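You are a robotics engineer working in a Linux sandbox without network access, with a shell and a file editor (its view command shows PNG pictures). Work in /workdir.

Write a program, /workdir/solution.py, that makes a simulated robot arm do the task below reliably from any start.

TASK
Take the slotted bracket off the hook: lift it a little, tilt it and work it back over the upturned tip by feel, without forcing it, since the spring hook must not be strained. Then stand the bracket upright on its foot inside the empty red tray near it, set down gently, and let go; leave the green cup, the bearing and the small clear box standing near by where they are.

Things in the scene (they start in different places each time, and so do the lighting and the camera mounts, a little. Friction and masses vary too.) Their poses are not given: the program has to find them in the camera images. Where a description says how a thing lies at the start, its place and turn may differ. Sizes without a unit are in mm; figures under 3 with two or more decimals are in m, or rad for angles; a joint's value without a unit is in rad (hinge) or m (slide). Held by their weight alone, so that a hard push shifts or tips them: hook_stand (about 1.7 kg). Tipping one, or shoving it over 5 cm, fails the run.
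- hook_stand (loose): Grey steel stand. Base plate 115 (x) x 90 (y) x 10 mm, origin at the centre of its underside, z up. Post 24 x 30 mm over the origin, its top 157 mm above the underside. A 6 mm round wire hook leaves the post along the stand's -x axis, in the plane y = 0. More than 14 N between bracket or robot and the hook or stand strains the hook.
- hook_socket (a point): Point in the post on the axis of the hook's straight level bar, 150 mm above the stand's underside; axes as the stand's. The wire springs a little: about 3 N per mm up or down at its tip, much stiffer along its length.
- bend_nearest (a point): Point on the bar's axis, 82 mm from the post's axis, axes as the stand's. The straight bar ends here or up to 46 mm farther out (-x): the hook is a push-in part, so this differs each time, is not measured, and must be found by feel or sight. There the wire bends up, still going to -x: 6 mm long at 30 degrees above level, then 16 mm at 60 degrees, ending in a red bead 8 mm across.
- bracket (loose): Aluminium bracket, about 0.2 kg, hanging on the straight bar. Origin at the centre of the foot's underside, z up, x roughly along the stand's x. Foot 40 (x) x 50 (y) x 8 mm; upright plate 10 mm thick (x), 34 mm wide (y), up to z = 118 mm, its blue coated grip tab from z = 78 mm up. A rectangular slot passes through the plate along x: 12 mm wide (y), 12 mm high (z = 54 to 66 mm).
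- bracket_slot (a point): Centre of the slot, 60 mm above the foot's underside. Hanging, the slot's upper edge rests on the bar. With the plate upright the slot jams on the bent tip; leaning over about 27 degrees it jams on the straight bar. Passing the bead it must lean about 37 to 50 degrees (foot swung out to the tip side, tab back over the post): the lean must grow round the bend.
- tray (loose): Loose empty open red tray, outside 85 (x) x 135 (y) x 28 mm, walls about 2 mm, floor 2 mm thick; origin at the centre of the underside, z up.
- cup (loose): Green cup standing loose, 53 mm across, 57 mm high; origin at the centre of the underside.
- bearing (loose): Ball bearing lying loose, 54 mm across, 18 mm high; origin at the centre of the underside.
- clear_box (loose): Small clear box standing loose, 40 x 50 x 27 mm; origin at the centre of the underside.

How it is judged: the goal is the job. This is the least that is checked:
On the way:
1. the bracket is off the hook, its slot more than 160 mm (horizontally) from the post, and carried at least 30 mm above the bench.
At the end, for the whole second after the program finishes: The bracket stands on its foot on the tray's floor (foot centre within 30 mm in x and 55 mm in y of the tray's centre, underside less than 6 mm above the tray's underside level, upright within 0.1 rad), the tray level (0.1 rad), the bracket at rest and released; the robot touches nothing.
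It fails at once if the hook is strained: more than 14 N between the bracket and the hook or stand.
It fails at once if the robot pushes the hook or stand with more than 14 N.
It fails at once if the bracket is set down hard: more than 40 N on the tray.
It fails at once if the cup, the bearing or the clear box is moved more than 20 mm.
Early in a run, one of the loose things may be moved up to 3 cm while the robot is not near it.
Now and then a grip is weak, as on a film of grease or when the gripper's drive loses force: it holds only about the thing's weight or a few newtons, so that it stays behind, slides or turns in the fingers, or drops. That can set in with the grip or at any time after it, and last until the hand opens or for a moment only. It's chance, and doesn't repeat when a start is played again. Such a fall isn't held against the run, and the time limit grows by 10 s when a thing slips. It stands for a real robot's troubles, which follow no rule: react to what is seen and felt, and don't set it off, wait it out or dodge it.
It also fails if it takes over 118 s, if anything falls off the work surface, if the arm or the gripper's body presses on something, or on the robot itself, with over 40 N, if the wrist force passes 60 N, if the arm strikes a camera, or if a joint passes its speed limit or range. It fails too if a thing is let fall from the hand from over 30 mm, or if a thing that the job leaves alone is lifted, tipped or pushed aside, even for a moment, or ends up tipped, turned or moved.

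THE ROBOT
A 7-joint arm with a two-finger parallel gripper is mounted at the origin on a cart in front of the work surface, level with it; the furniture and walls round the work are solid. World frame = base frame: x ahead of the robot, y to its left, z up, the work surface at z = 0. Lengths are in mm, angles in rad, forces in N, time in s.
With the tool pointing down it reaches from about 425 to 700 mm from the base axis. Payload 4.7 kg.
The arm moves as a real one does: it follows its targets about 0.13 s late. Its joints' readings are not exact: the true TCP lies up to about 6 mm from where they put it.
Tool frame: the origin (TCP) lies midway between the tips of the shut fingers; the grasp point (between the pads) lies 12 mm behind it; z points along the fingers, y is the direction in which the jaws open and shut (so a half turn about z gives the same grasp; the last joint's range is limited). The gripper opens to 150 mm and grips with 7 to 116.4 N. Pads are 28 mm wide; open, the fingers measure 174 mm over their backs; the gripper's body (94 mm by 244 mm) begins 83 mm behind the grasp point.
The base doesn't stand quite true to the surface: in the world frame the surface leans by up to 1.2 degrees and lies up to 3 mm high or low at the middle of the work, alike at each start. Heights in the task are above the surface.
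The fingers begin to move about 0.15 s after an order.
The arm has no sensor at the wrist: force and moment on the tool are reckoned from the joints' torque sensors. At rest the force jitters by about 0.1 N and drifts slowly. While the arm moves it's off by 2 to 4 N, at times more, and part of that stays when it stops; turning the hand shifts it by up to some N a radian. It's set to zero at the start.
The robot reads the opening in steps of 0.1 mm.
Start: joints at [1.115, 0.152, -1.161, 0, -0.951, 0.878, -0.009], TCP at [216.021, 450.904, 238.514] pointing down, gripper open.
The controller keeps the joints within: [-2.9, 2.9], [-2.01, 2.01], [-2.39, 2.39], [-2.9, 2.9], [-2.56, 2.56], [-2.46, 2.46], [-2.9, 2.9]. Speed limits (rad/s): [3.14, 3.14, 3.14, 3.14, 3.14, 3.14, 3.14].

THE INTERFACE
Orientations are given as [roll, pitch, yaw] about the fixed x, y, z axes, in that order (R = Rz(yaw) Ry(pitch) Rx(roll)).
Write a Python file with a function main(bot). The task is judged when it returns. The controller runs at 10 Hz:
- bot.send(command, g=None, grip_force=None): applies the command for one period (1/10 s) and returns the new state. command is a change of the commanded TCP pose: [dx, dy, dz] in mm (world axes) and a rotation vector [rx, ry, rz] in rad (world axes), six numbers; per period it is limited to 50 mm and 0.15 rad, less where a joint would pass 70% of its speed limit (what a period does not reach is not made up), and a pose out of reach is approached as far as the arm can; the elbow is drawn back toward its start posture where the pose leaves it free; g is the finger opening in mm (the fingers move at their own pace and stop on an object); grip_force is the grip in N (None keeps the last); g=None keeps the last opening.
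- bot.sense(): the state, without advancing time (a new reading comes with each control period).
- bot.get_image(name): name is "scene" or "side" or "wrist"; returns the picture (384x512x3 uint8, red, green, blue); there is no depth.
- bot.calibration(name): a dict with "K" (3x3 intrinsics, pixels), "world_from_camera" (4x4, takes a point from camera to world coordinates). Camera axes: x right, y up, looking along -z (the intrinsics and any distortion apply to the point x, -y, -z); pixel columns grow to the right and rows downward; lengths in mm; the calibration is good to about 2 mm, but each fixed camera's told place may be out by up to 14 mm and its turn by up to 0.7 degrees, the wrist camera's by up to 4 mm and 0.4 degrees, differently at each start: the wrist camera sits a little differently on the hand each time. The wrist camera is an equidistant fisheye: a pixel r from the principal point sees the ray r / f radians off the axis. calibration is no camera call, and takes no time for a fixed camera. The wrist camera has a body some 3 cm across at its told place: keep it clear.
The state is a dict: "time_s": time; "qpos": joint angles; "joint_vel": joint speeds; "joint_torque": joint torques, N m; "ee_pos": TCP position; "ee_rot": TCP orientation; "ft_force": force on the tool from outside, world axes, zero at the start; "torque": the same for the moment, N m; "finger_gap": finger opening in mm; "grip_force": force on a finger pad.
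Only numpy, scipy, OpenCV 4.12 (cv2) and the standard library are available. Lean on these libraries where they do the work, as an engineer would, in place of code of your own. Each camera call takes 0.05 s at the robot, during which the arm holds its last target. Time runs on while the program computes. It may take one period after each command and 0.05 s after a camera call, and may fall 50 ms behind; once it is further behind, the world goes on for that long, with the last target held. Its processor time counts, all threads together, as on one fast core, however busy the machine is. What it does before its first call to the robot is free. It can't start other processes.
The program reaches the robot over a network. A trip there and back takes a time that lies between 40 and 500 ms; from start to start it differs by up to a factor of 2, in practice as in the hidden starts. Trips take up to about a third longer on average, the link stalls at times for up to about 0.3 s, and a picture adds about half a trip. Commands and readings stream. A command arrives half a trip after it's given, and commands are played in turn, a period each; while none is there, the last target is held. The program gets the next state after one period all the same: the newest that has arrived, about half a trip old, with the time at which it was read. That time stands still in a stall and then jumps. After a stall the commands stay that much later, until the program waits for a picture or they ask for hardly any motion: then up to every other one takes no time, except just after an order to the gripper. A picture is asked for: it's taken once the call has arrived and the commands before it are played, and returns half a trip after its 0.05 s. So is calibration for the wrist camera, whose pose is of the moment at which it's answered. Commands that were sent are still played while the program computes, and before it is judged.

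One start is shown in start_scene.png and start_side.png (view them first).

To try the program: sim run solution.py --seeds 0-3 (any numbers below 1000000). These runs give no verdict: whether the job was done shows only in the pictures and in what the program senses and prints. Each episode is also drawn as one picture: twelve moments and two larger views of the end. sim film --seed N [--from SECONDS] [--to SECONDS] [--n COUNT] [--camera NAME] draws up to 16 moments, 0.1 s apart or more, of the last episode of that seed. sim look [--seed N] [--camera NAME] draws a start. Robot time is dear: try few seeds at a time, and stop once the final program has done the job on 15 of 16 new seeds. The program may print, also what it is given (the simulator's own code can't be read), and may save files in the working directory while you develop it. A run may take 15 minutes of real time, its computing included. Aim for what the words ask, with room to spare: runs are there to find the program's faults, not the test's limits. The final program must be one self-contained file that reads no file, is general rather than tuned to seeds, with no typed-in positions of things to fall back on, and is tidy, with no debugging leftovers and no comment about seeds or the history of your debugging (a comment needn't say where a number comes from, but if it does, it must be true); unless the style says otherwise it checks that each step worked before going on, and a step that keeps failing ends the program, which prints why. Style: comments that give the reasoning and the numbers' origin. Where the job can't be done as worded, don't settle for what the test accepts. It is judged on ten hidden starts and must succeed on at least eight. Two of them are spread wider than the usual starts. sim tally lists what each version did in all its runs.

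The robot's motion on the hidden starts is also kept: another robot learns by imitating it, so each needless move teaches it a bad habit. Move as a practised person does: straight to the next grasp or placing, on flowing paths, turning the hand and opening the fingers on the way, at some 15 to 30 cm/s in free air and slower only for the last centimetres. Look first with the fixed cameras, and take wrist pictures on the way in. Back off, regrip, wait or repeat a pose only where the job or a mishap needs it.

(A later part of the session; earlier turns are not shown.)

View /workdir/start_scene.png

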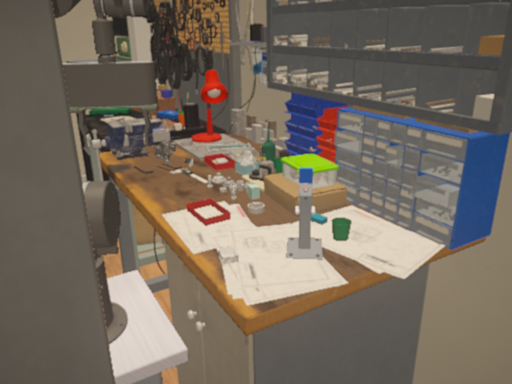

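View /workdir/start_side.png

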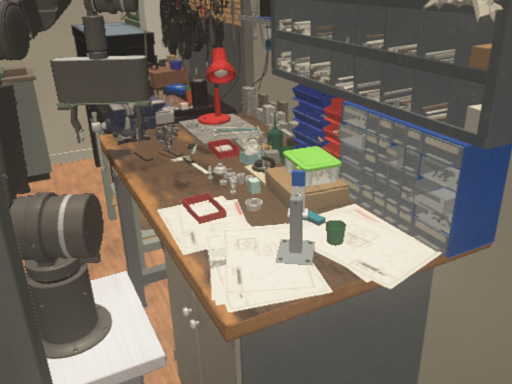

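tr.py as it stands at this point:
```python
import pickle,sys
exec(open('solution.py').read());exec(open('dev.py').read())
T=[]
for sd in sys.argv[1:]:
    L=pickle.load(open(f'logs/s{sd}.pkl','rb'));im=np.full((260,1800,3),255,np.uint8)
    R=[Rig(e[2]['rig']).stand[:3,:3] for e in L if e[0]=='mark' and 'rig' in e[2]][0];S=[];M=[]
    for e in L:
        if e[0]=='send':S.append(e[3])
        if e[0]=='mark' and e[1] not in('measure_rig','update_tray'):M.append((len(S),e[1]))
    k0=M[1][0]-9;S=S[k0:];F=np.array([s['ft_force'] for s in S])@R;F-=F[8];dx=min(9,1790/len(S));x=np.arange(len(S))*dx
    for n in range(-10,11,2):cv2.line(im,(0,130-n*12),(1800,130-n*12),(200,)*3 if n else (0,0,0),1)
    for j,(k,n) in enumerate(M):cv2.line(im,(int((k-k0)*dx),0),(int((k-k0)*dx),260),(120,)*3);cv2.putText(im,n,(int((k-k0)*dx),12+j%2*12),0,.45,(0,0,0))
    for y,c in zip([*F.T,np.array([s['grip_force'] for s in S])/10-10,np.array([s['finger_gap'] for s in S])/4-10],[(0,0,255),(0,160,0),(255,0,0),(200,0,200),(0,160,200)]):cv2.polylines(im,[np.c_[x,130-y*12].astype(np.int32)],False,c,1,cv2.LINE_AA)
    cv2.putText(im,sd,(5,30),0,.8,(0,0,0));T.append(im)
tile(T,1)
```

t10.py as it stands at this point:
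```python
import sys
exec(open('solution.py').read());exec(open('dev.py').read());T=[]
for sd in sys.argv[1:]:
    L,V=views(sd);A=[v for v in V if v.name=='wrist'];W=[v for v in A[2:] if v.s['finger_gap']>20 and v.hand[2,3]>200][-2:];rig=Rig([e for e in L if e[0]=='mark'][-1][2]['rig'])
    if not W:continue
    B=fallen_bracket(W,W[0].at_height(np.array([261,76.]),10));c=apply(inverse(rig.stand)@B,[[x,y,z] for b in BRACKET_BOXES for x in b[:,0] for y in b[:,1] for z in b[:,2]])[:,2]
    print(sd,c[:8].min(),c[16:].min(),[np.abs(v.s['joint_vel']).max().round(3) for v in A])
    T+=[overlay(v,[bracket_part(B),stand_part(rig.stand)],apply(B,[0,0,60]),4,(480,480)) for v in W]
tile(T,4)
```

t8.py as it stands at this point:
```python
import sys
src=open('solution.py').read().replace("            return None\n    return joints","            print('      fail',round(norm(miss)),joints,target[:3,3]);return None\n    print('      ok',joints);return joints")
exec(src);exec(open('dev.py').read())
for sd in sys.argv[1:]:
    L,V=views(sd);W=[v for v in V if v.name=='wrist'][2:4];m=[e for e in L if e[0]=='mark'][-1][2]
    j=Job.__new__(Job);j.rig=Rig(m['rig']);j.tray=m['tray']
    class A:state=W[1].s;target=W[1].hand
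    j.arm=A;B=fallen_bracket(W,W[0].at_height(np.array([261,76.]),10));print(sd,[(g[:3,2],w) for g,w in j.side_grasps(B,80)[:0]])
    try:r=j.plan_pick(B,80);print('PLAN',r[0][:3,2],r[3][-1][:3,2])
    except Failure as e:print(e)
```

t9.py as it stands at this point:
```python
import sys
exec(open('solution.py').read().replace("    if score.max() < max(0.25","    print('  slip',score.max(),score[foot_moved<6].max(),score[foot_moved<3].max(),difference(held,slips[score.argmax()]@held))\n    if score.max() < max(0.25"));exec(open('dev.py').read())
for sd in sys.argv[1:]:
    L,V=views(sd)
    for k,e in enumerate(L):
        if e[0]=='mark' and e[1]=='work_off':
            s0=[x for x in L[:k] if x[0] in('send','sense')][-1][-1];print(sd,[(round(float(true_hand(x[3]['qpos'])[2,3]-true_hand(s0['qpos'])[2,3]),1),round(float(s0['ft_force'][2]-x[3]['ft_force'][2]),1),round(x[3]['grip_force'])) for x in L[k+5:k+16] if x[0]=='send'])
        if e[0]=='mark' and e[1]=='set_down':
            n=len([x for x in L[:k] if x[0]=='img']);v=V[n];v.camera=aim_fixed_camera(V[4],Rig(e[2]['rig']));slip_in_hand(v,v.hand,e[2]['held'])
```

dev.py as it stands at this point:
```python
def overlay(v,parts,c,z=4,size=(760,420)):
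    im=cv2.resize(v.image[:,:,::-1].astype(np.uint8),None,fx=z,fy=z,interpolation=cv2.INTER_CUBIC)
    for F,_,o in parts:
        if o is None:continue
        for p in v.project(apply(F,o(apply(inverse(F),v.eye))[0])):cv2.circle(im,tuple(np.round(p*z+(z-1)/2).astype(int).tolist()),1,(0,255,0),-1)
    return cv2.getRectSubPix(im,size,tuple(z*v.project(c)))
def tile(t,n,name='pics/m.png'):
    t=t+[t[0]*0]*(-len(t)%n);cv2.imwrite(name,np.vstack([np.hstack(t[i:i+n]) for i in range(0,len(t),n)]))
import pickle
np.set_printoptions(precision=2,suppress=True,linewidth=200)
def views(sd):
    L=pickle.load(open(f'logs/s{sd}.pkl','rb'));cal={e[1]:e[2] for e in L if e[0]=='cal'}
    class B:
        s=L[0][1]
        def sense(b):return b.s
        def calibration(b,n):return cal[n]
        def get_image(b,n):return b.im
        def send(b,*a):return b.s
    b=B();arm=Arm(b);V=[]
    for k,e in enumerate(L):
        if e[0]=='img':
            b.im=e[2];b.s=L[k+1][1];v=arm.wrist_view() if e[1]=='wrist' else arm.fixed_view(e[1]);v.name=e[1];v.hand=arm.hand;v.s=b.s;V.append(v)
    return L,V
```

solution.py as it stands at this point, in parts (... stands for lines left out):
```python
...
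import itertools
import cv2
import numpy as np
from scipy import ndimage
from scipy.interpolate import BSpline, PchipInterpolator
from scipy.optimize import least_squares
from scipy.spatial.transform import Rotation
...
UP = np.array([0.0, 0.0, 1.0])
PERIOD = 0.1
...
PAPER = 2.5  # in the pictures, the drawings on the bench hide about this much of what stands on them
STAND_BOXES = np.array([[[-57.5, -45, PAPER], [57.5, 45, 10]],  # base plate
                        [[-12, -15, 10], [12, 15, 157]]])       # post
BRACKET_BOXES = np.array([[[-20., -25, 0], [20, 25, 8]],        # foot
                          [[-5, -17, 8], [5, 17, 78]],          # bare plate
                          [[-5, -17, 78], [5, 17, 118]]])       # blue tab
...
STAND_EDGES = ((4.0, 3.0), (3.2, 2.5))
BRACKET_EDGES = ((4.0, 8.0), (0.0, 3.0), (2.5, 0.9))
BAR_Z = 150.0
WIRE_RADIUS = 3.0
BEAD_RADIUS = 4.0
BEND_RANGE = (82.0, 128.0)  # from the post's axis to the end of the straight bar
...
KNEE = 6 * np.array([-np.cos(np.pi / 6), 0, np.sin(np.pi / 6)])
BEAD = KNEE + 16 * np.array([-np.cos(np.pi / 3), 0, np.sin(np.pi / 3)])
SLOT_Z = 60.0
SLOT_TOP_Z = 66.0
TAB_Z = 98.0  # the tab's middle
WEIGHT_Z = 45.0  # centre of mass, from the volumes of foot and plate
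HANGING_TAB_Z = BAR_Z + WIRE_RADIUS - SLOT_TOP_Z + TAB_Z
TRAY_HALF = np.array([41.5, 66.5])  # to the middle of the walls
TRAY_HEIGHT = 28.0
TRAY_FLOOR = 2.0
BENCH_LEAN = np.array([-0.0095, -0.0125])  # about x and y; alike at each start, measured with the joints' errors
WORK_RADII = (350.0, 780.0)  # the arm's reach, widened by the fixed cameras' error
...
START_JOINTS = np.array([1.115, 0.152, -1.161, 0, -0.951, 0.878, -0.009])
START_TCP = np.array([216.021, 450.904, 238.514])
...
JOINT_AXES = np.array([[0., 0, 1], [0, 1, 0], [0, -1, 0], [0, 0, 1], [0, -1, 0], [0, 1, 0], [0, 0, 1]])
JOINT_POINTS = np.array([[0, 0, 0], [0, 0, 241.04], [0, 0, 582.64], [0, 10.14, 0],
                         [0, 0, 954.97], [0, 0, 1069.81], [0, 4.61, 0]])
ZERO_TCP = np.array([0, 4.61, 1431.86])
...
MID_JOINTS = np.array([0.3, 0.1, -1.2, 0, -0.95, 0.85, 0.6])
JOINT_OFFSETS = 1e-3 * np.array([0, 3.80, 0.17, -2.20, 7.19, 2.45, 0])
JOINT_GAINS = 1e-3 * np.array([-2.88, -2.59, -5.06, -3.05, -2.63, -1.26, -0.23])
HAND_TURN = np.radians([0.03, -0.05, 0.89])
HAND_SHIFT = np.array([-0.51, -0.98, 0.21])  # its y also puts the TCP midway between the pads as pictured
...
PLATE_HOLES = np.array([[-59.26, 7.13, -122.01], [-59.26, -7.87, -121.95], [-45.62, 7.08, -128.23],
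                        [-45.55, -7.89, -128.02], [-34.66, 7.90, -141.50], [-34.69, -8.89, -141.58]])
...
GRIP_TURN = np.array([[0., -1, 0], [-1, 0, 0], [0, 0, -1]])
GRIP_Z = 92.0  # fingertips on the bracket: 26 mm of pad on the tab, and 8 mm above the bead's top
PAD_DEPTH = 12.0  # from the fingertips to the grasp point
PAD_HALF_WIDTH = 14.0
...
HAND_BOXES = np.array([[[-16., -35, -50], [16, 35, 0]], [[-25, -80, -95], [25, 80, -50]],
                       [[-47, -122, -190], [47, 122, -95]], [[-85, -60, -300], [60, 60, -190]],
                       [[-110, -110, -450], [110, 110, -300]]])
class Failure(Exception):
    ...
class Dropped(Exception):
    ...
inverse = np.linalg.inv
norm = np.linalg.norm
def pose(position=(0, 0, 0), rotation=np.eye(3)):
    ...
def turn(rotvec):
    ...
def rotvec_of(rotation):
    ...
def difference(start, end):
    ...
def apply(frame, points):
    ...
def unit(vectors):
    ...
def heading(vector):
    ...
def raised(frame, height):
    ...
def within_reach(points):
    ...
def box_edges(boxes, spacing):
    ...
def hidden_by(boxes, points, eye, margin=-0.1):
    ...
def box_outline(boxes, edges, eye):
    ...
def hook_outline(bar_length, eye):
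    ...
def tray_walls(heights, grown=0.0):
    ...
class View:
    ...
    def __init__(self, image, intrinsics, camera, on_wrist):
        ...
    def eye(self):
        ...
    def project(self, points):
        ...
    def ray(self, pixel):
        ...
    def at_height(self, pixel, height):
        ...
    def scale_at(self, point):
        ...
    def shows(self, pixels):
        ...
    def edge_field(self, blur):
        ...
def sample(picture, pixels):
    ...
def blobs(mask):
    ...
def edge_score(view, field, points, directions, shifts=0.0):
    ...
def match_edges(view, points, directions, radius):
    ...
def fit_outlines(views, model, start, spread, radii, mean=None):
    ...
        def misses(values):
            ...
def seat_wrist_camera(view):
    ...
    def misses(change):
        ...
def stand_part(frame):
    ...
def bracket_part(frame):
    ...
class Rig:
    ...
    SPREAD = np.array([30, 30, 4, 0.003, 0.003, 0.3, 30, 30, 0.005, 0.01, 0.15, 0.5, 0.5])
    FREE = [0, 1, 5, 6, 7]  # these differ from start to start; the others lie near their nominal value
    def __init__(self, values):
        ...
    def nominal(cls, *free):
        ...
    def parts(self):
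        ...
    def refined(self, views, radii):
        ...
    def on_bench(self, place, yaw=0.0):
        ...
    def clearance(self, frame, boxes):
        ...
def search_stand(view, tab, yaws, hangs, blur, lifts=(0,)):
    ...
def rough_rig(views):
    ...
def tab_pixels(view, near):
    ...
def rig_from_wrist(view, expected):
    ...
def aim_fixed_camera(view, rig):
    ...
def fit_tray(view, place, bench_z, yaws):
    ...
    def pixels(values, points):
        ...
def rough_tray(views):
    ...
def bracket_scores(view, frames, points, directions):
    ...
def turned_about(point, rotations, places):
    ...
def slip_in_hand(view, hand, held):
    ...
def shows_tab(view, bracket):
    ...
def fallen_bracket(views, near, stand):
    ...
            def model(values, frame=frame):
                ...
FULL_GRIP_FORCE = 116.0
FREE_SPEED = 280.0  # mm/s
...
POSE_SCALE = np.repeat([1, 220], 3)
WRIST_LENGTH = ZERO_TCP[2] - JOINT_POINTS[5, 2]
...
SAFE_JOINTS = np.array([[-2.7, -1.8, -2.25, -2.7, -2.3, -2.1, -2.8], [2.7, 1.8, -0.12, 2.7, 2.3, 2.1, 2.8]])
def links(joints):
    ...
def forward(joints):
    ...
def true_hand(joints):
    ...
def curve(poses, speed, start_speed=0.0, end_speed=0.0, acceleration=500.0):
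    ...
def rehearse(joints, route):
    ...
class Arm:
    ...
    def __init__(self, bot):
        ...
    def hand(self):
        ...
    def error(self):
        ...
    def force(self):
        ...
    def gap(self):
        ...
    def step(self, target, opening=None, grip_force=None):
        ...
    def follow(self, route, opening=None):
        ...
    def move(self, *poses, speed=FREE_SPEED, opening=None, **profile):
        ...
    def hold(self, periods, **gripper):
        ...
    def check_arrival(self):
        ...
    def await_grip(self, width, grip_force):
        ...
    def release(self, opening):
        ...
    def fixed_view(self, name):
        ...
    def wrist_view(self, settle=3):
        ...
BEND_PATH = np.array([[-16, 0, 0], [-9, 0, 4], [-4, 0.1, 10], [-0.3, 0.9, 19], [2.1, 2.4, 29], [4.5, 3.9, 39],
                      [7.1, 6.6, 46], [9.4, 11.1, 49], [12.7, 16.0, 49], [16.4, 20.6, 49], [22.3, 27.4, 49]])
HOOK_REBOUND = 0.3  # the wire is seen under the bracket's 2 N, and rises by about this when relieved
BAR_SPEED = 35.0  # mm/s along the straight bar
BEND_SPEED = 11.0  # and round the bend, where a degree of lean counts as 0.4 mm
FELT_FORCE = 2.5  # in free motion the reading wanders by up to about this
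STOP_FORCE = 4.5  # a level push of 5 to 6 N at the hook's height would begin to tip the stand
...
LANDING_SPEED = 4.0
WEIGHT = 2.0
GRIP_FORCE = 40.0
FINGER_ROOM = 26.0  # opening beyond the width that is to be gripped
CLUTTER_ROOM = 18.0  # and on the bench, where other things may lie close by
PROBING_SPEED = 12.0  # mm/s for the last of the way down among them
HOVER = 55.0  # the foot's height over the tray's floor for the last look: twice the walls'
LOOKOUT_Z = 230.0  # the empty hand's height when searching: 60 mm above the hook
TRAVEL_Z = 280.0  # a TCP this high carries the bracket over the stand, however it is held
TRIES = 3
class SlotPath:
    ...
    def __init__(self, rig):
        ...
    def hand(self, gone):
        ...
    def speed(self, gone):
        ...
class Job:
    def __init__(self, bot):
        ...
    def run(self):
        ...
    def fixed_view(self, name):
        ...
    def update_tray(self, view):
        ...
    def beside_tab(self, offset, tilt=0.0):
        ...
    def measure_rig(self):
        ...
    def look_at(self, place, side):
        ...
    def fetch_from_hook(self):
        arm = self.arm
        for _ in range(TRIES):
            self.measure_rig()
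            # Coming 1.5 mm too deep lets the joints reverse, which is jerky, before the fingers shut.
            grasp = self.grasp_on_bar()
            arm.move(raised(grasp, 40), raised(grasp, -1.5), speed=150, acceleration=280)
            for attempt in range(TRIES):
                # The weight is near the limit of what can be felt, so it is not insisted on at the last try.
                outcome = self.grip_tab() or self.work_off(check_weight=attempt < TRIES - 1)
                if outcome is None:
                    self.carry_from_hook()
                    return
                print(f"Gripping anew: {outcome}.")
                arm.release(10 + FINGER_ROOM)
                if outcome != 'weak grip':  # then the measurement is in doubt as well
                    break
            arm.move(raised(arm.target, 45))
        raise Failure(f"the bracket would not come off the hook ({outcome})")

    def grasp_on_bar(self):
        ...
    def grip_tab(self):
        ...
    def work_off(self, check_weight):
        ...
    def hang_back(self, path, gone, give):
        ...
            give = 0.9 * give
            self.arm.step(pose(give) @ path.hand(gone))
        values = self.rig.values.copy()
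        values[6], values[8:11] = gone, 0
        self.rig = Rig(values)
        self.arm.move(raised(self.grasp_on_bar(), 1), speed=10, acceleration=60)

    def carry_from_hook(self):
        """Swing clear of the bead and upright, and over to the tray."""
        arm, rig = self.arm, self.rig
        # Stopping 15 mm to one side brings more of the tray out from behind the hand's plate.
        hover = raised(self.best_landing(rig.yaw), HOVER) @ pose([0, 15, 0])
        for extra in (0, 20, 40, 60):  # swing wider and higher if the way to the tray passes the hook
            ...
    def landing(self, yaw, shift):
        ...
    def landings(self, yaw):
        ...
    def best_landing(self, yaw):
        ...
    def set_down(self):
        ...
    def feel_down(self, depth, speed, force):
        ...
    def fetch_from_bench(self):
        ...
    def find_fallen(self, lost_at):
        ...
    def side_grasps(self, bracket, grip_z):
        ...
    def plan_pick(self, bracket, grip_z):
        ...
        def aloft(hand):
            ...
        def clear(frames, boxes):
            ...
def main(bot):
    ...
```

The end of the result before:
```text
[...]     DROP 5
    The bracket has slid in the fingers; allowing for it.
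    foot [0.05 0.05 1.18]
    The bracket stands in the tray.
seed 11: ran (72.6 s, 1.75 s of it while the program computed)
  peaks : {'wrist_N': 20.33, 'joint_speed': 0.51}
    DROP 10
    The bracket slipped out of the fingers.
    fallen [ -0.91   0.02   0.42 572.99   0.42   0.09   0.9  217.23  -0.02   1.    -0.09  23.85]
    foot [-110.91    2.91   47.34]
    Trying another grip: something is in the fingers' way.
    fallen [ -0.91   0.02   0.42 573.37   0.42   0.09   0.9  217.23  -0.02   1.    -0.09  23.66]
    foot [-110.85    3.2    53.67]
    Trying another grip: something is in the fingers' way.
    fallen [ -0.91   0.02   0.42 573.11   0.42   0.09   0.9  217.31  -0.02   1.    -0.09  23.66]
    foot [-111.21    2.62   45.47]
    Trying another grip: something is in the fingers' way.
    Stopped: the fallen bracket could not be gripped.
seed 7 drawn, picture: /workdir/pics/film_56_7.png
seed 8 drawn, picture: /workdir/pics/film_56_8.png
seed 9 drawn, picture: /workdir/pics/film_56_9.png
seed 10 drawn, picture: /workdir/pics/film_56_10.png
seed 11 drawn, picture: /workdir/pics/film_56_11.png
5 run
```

```bash
cd /workdir; for i in 1 2 7 9 11; do cp logs/s$i.pkl logs/sdrop$i.pkl; done; python3 tr.py 2 7 9 11; cp pics/m.png pics/m2.png; sed -i 's/,10));c=/,10),rig.stand);c=/' t10.py; python3 t10.py drop1 drop2 drop7 drop9 drop11; sed -i 's/,10));print/,10),j.rig.stand);print/;s/B,80)/B,84)/g' t8.py; python3 t8.py drop1 | head -30; python3 t9.py drop2 | grep slip
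```

View /workdir/pics/m.png

View /workdir/pics/m2.png

View /workdir/pics/film_56_9.png

```text
drop1 -0.13902321111852345 1.1287504130890902 [np.float64(0.009), np.float64(0.004), np.float64(0.004), np.float64(0.024)]
drop2 -0.06996163362419594 36.65056944486091 [np.float64(0.003), np.float64(0.003), np.float64(0.004), np.float64(0.01), np.float64(0.002)]
drop7 -0.13850471323544156 1.6251365156606532 [np.float64(0.003), np.float64(0.006), np.float64(0.005), np.float64(0.039), np.float64(0.004), np.float64(0.037)]
drop9 -0.12320029527977638 4.445833576546164 [np.float64(0.003), np.float64(0.003), np.float64(0.003), np.float64(0.002), np.float64(0.037), np.float64(0.008), np.float64(0.022)]
drop11 0.9351178144283345 -0.00547565919132964 [np.float64(0.004), np.float64(0.004), np.float64(0.002), np.float64(0.016), np.float64(0.003), np.float64(0.028), np.float64(0.004), np.float64(0.017)]
drop1 []
      fail 1 [ 1.    1.11 -0.09 -0.43 -0.44  2.13  1.8 ] [377.71 409.07 250.1 ]
      fail 6 [ 0.88  1.14 -0.06 -0.19 -0.16  2.38 -0.61] [390.34 413.49 246.69]
      fail 1 [ 0.84  1.05 -0.12 -0.08 -0.39  2.08  2.29] [401.9  420.43 240.34]
      fail 5 [ 0.8   1.14 -0.06 -0.01 -0.08  2.34 -0.64] [420.38 433.22 226.98]
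      fail 2 [ 1.11  1.17 -0.1  -0.7  -0.46  2.13  1.53] [370.92 406.83 251.27]
      fail 5 [ 0.94  1.13 -0.08 -0.3  -0.29  2.3  -0.54] [371.1  406.86 251.26]
      fail 2 [ 0.73  1.16 -0.08  0.13 -0.23  1.98  2.52] [465.94 480.12 167.18]
      fail 2 [ 0.73  1.17 -0.06  0.13 -0.22  1.99 -0.62] [466.75 480.96 165.79]
the fallen bracket lies where the hand cannot take it and stand it up
```

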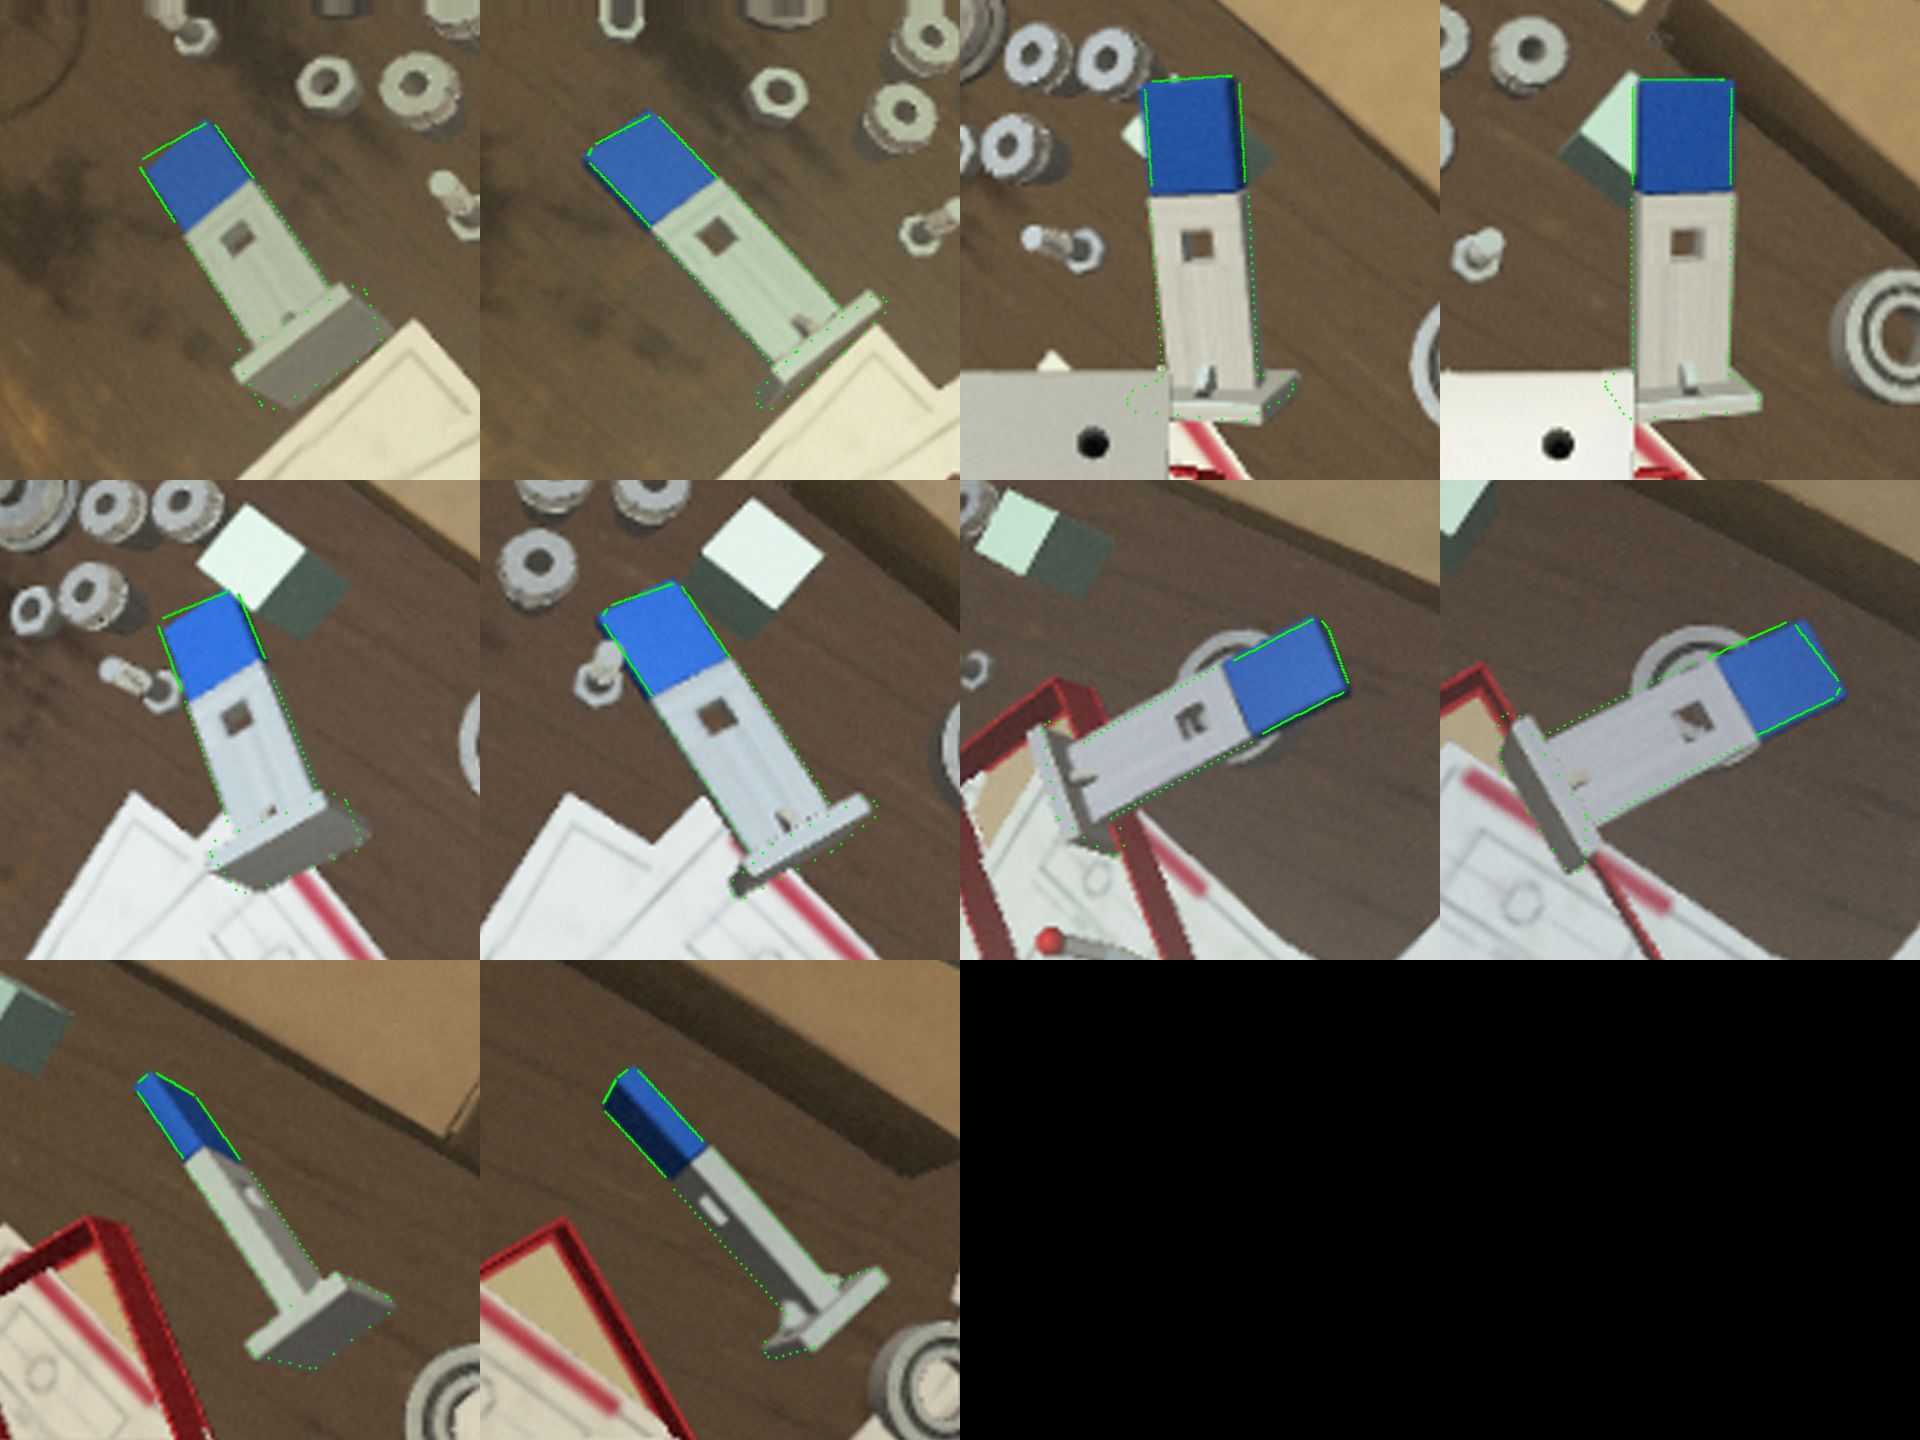

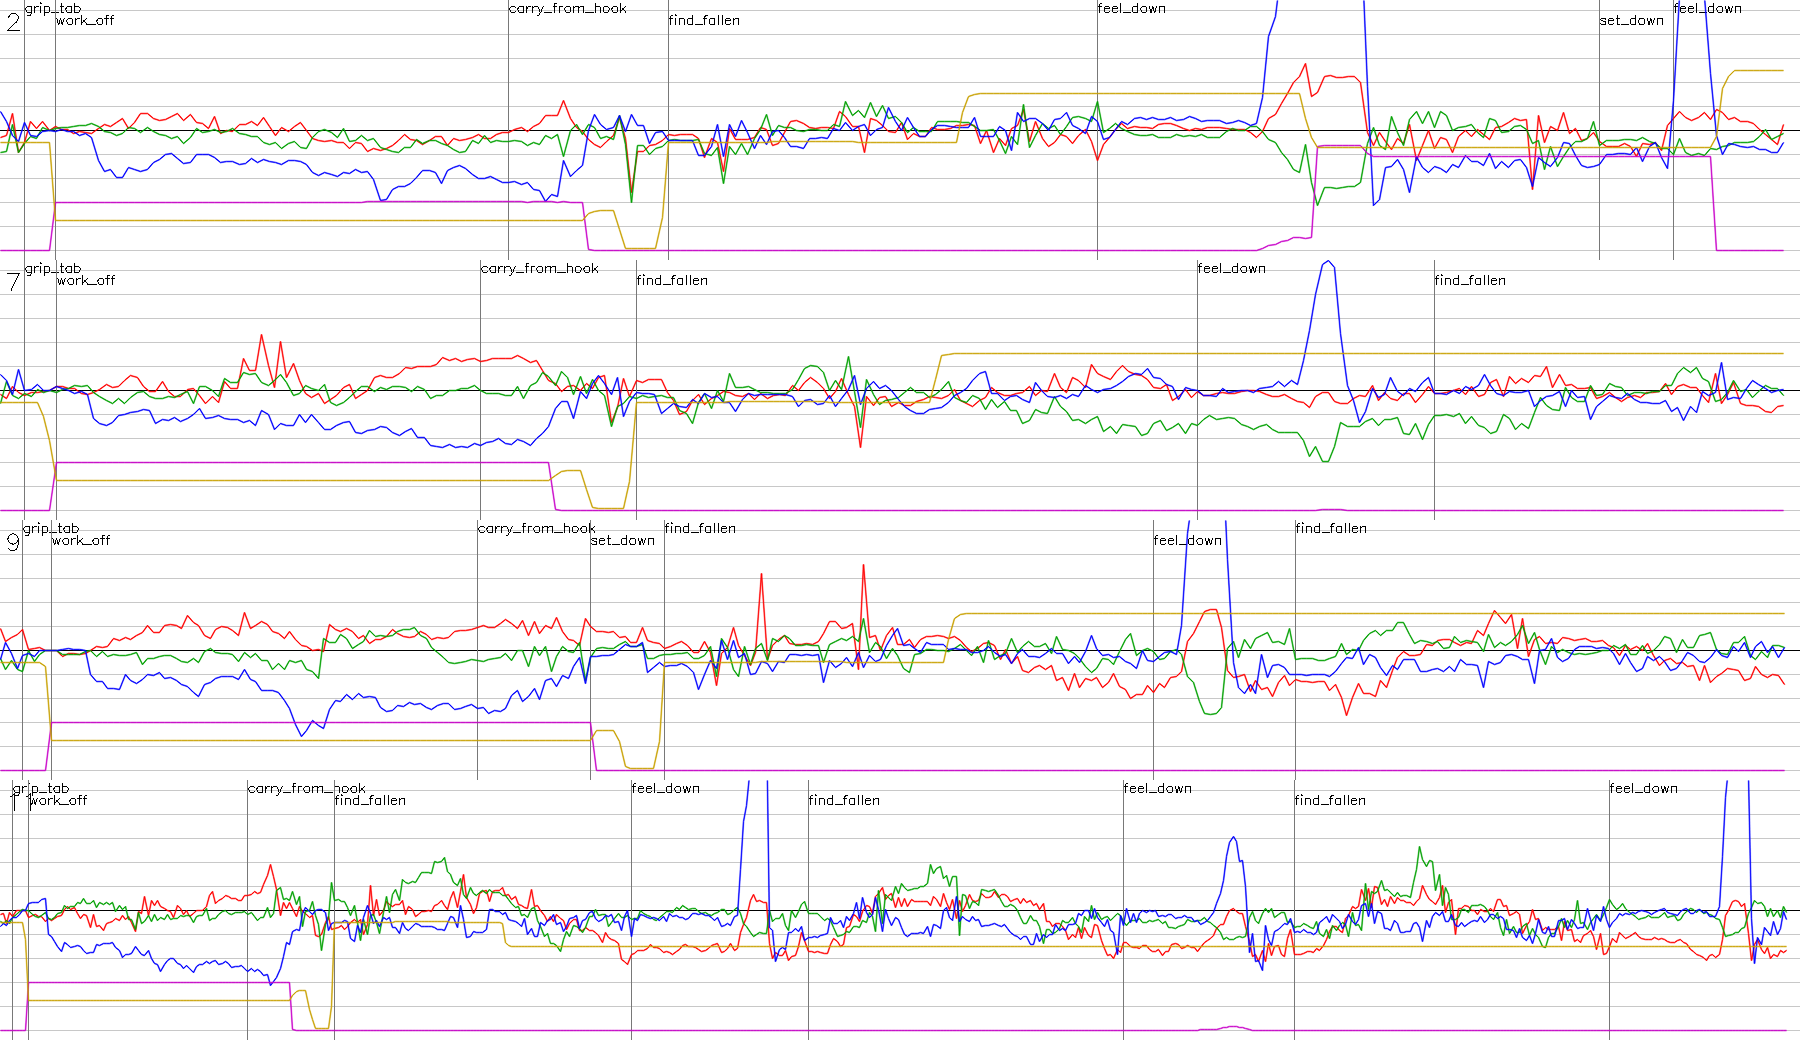

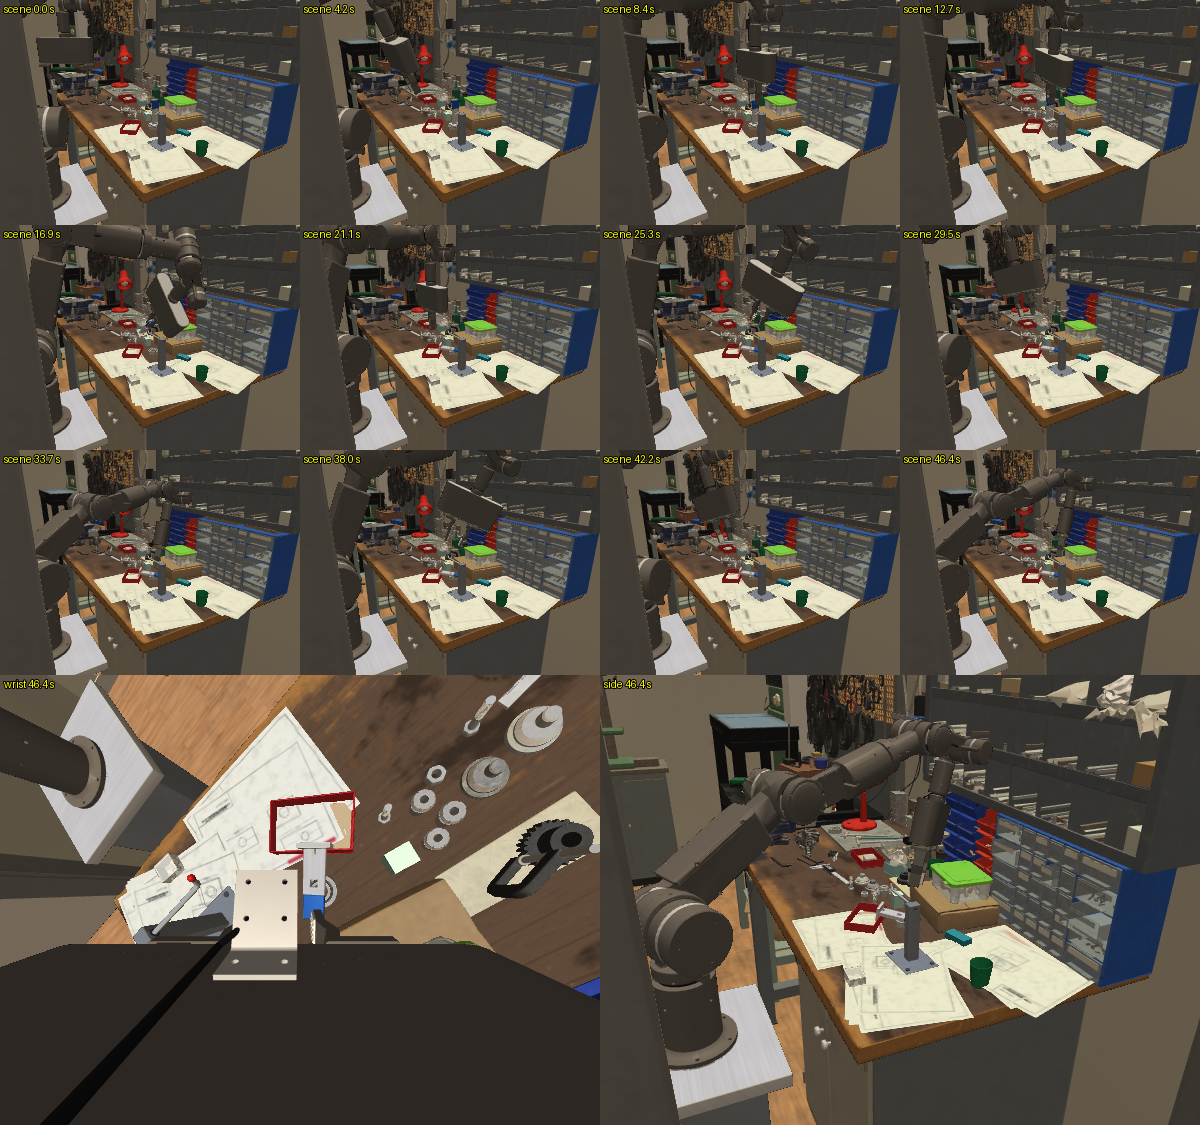

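```bash
cd /workdir; cat > t11.py <<'E'
import sys
exec(open('solution.py').read());exec(open('dev.py').read());exec(open('path.py').read().split('for s in')[0]);np.set_printoptions(precision=1,linewidth=250)
for sd in sys.argv[2:]:
    L=pickle.load(open(f'logs/s{sd}.pkl','rb'));m={e[1]:i for i,e in enumerate(L) if e[0]=='mark'};rig=Rig(L[m['work_off']][2]['rig'])
    S=[e[3] for e in L[m['work_off']+10:m['carry_from_hook']+3] if e[0]=='send'];R=[]
    for s in S:
        B=inverse(raised(rig.bend,.3))@true_hand(s['qpos'])@inverse(pose(32*UP,GRIP_TURN));th=np.degrees(np.arctan2(B[0,2],B[2,2]));p=np.array([-B[0,3],B[2,3]])
        R.append([th,clr(p,th),np.sign(clr(p-.1*c(th+90),th)-clr(p,th)),B[1,3],s['ft_force'][2]-S[0]['ft_force'][2]])
    R=np.array(R);k=R[:,1].argmin();A=[e[3] for e in L if e[0]=='send'];Wr=np.array([apply(forward(s['qpos']),-WRIST_LENGTH*UP) for s in A])
    print(sd,'min clr',R[k],'lat',R[:,3].min().round(1),R[:,3].max().round(1),'wrist',Wr[Wr[:,0].argmax()],'q3max %.2f q6max %.2f'%(max(s['qpos'][2] for s in A),max(s['qpos'][5] for s in A)))
    if sys.argv[1]=='v':print(R[R[:,0]>1][:40].T)
E
python3 t11.py v drop2 drop7 drop9; python3 t11.py q 0 3 4 5 6 8 10 11
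```

```text
drop2 min clr [46.8 -0.1  1.   4.  -2.5] lat -1.9 4.2 wrist [595.2 106.5 555.8] q3max -0.63 q6max 1.07
[[ 1.2  2.1  3.   3.6  4.9  5.7  6.4  8.5  9.8 10.8 12.8 15.1 16.3 17.8 20.5 23.6 25.7 27.8 28.9 32.6 34.  36.9 38.6 40.7 42.7 43.8 45.6 46.8 47.4 48.2 48.7 48.9 49.  49.  49.  49.  49.  49.  49.1 49.1]
 [ 2.7  2.5  2.7  2.6  2.5  2.4  2.4  2.2  2.1  1.8  1.5  1.5  1.4  1.4  1.4  1.4  1.4  1.4  1.4  1.5  1.5  1.3  1.1  1.1  1.   0.7  0.2 -0.1  0.5  0.9  0.6  0.9  1.1  1.1  1.3  0.7 -0.   0.2  0.3  0.4]
 [ 1.   1.   1.  -1.  -1.  -1.  -1.  -1.  -1.  -1.  -1.  -1.  -1.  -1.  -1.  -1.  -1.  -1.  -1.  -1.  -1.   1.   1.   1.   1.   1.   1.   1.   1.   1.   1.   1.   1.   1.   1.  -1.  -1.  -1.  -1.  -1. ]
 [ 0.   0.  -0.7 -1.6 -0.7 -0.6 -0.6 -0.4 -0.2  0.8  1.1  0.4  0.6  0.6  0.5  0.4  0.4  0.6  0.7  1.4  1.8  3.1  3.6  3.6  3.6  3.7  3.9  4.   4.1  4.2  3.7  2.8  1.5  0.9  0.4 -1.  -1.9 -1.5 -1.4 -1.2]
 [ 0.6  0.7  0.7  0.5  0.5  0.9  0.6  0.9  0.7  0.6  0.4  0.8  0.8  0.7  0.5 -0.3 -0.4 -0.2 -0.4 -0.6 -0.2 -0.3  0.  -0.2 -0.1 -0.8 -2.6 -2.5 -1.7 -1.4 -1.4 -1.1 -0.7 -0.  -0.1 -0.2 -1.2 -0.1  0.1  0.3]]
drop7 min clr [19.7 -2.4 -1.  -1.7  1.1] lat -2.3 4.3 wrist [670.6 424.3 410.3] q3max -0.17 q6max 1.64
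[[ 1.3  2.1  3.   3.9  4.8  5.8  7.1  8.5  9.6 11.3 11.9 11.9 16.3 17.3 18.2 19.7 21.8 23.9 25.  27.7 29.5 30.8 32.5 34.3 36.  37.8 39.8 41.5 43.2 44.7 46.1 47.  47.9 48.5 48.8 49.  49.  49.  49.  49. ]
 [ 2.7  2.3  2.6  2.6  2.5  2.4  2.3  2.1  1.9  1.5  1.6  1.6  1.4  1.7  0.6 -2.4 -2.   0.4  1.3  1.8  1.7  1.7 -1.  -1.4  1.1  0.1  0.1  0.2  0.4  0.6  0.  -0.1  0.2  0.7  0.8  1.2  1.3  1.3  1.4  0.7]
 [ 1.   1.   1.   1.  -1.  -1.  -1.   1.  -1.  -1.  -1.  -1.  -1.  -1.  -1.  -1.  -1.  -1.   1.  -1.  -1.   1.  -1.  -1.  -1.   1.   1.   1.   1.   1.   1.   1.   1.   1.   1.   1.   1.   1.  -1.  -1. ]
 [-0.   0.8  0.3 -0.6 -2.3 -1.5 -0.9 -0.5  0.2  0.7  0.4  0.4  0.7  0.8  0.2 -1.7 -1.   1.1  2.6  1.8  2.1  1.9 -0.4 -1.1  0.8  4.2  4.   4.1  4.3  4.1  3.8  3.5  2.3  1.5  1.3  0.6  0.3 -0.  -0.2 -1. ]
 [ 0.2  0.5  0.1  0.4  0.7  1.2  0.4  0.4  0.6  0.4  0.3  0.3  0.   0.2 -0.2  1.1  0.7 -0.5  0.  -0.2 -0.2  0.7  0.   0.7  0.  -0.5 -0.6 -0.2 -0.   0.1 -0.8 -0.9 -0.6 -0.5 -0.3 -0.4 -0.8 -1.1 -0.7 -0.5]]
drop9 min clr [30.6 -1.   1.   3.1 -4.6] lat -2.1 7.5 wrist [703.2 333.4 405.1] q3max -0.26 q6max 1.62
[[ 1.3  2.7  3.6  4.4  5.3  6.6  7.8  9.  10.1 12.1 13.6 15.9 17.6 19.9 22.2 23.9 26.7 29.1 30.6 33.1 35.7 37.3 39.5 40.7 41.8 42.7 44.  44.6 45.4 46.2 47.2 48.  48.5 48.9 48.9 49.  49.1 49.1 49.1 49.1]
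 [ 2.7  1.9  2.3  2.4  2.3  2.3  2.2  2.   1.6  1.7  1.6  1.6  1.6  1.6  1.6  1.5  0.5 -0.8 -1.  -1.  -1.  -1.  -0.8  0.1  0.8  1.4  1.8  1.9  1.9  1.8  1.8  1.8  1.7  1.3  1.2  0.7  0.6  0.5  0.3  0. ]
 [ 1.   1.   1.   1.   1.   1.  -1.  -1.  -1.  -1.  -1.  -1.  -1.  -1.   1.   1.   1.   1.   1.   1.   1.   1.   1.   1.   1.   1.   1.   1.  -1.  -1.  -1.  -1.  -1.  -1.  -1.  -1.  -1.  -1.  -1.  -1. ]
 [-0.6  0.9 -0.4 -1.  -0.3 -0.3 -0.2  0.   0.4  0.1  0.3  0.8  1.3  2.   2.9  2.9  3.   3.   3.1  3.4  4.7  7.5  7.5  4.8  3.3  2.7  2.6  2.8  2.8  2.4  2.1  1.2  1.   0.6  0.5 -0.1 -0.3 -0.6 -0.7 -1.2]
 [-1.2 -0.2 -0.1  0.3  0.5  0.4  0.5  0.2  1.   0.2  0.  -0.7 -0.7 -0.7 -0.9 -1.6 -2.2 -3.6 -4.6 -4.  -3.3 -3.7 -3.9 -2.3 -1.6 -1.6 -1.  -1.5 -1.  -1.3 -1.2 -1.3 -2.1 -2.4 -2.4 -1.9 -2.  -1.7 -1.9 -1.8]]
0 min clr [44.3 -0.4  1.   4.  -1. ] lat -1.7 4.3 wrist [536.6  48.6 542.6] q3max -1.05 q6max 0.88
3 min clr [46.8 -0.2  1.   3.5 -0.8] lat -1.8 3.8 wrist [609.9 252.9 449.9] q3max -0.81 q6max 1.00
4 min clr [44.  -1.   1.   7.2 -0.6] lat -2.0 7.2 wrist [502.6 267.5 540.7] q3max -1.09 q6max 0.88
5 min clr [46.7 -0.2  1.   3.9 -1.2] lat -2.4 4.2 wrist [603.3  39.3 543.2] q3max -0.96 q6max 0.92
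6 min clr [38.8 -0.8  1.   9.  -1.6] lat -1.9 9.0 wrist [472.3 145.  541.8] q3max -1.16 q6max 0.93
8 min clr [35.8  0.7 -1.   0.9  1. ] lat -1.5 3.4 wrist [562.3 312.7 541.2] q3max -0.81 q6max 0.99
10 min clr [48.6  0.6  1.   4.2 -0. ] lat -2.1 4.2 wrist [599.7 143.9 541.8] q3max -0.92 q6max 0.93
11 min clr [37.8  0.7 -1.   0.7 -1.2] lat -1.2 2.9 wrist [667.9 428.5 400.3] q3max -0.18 q6max 1.65
```

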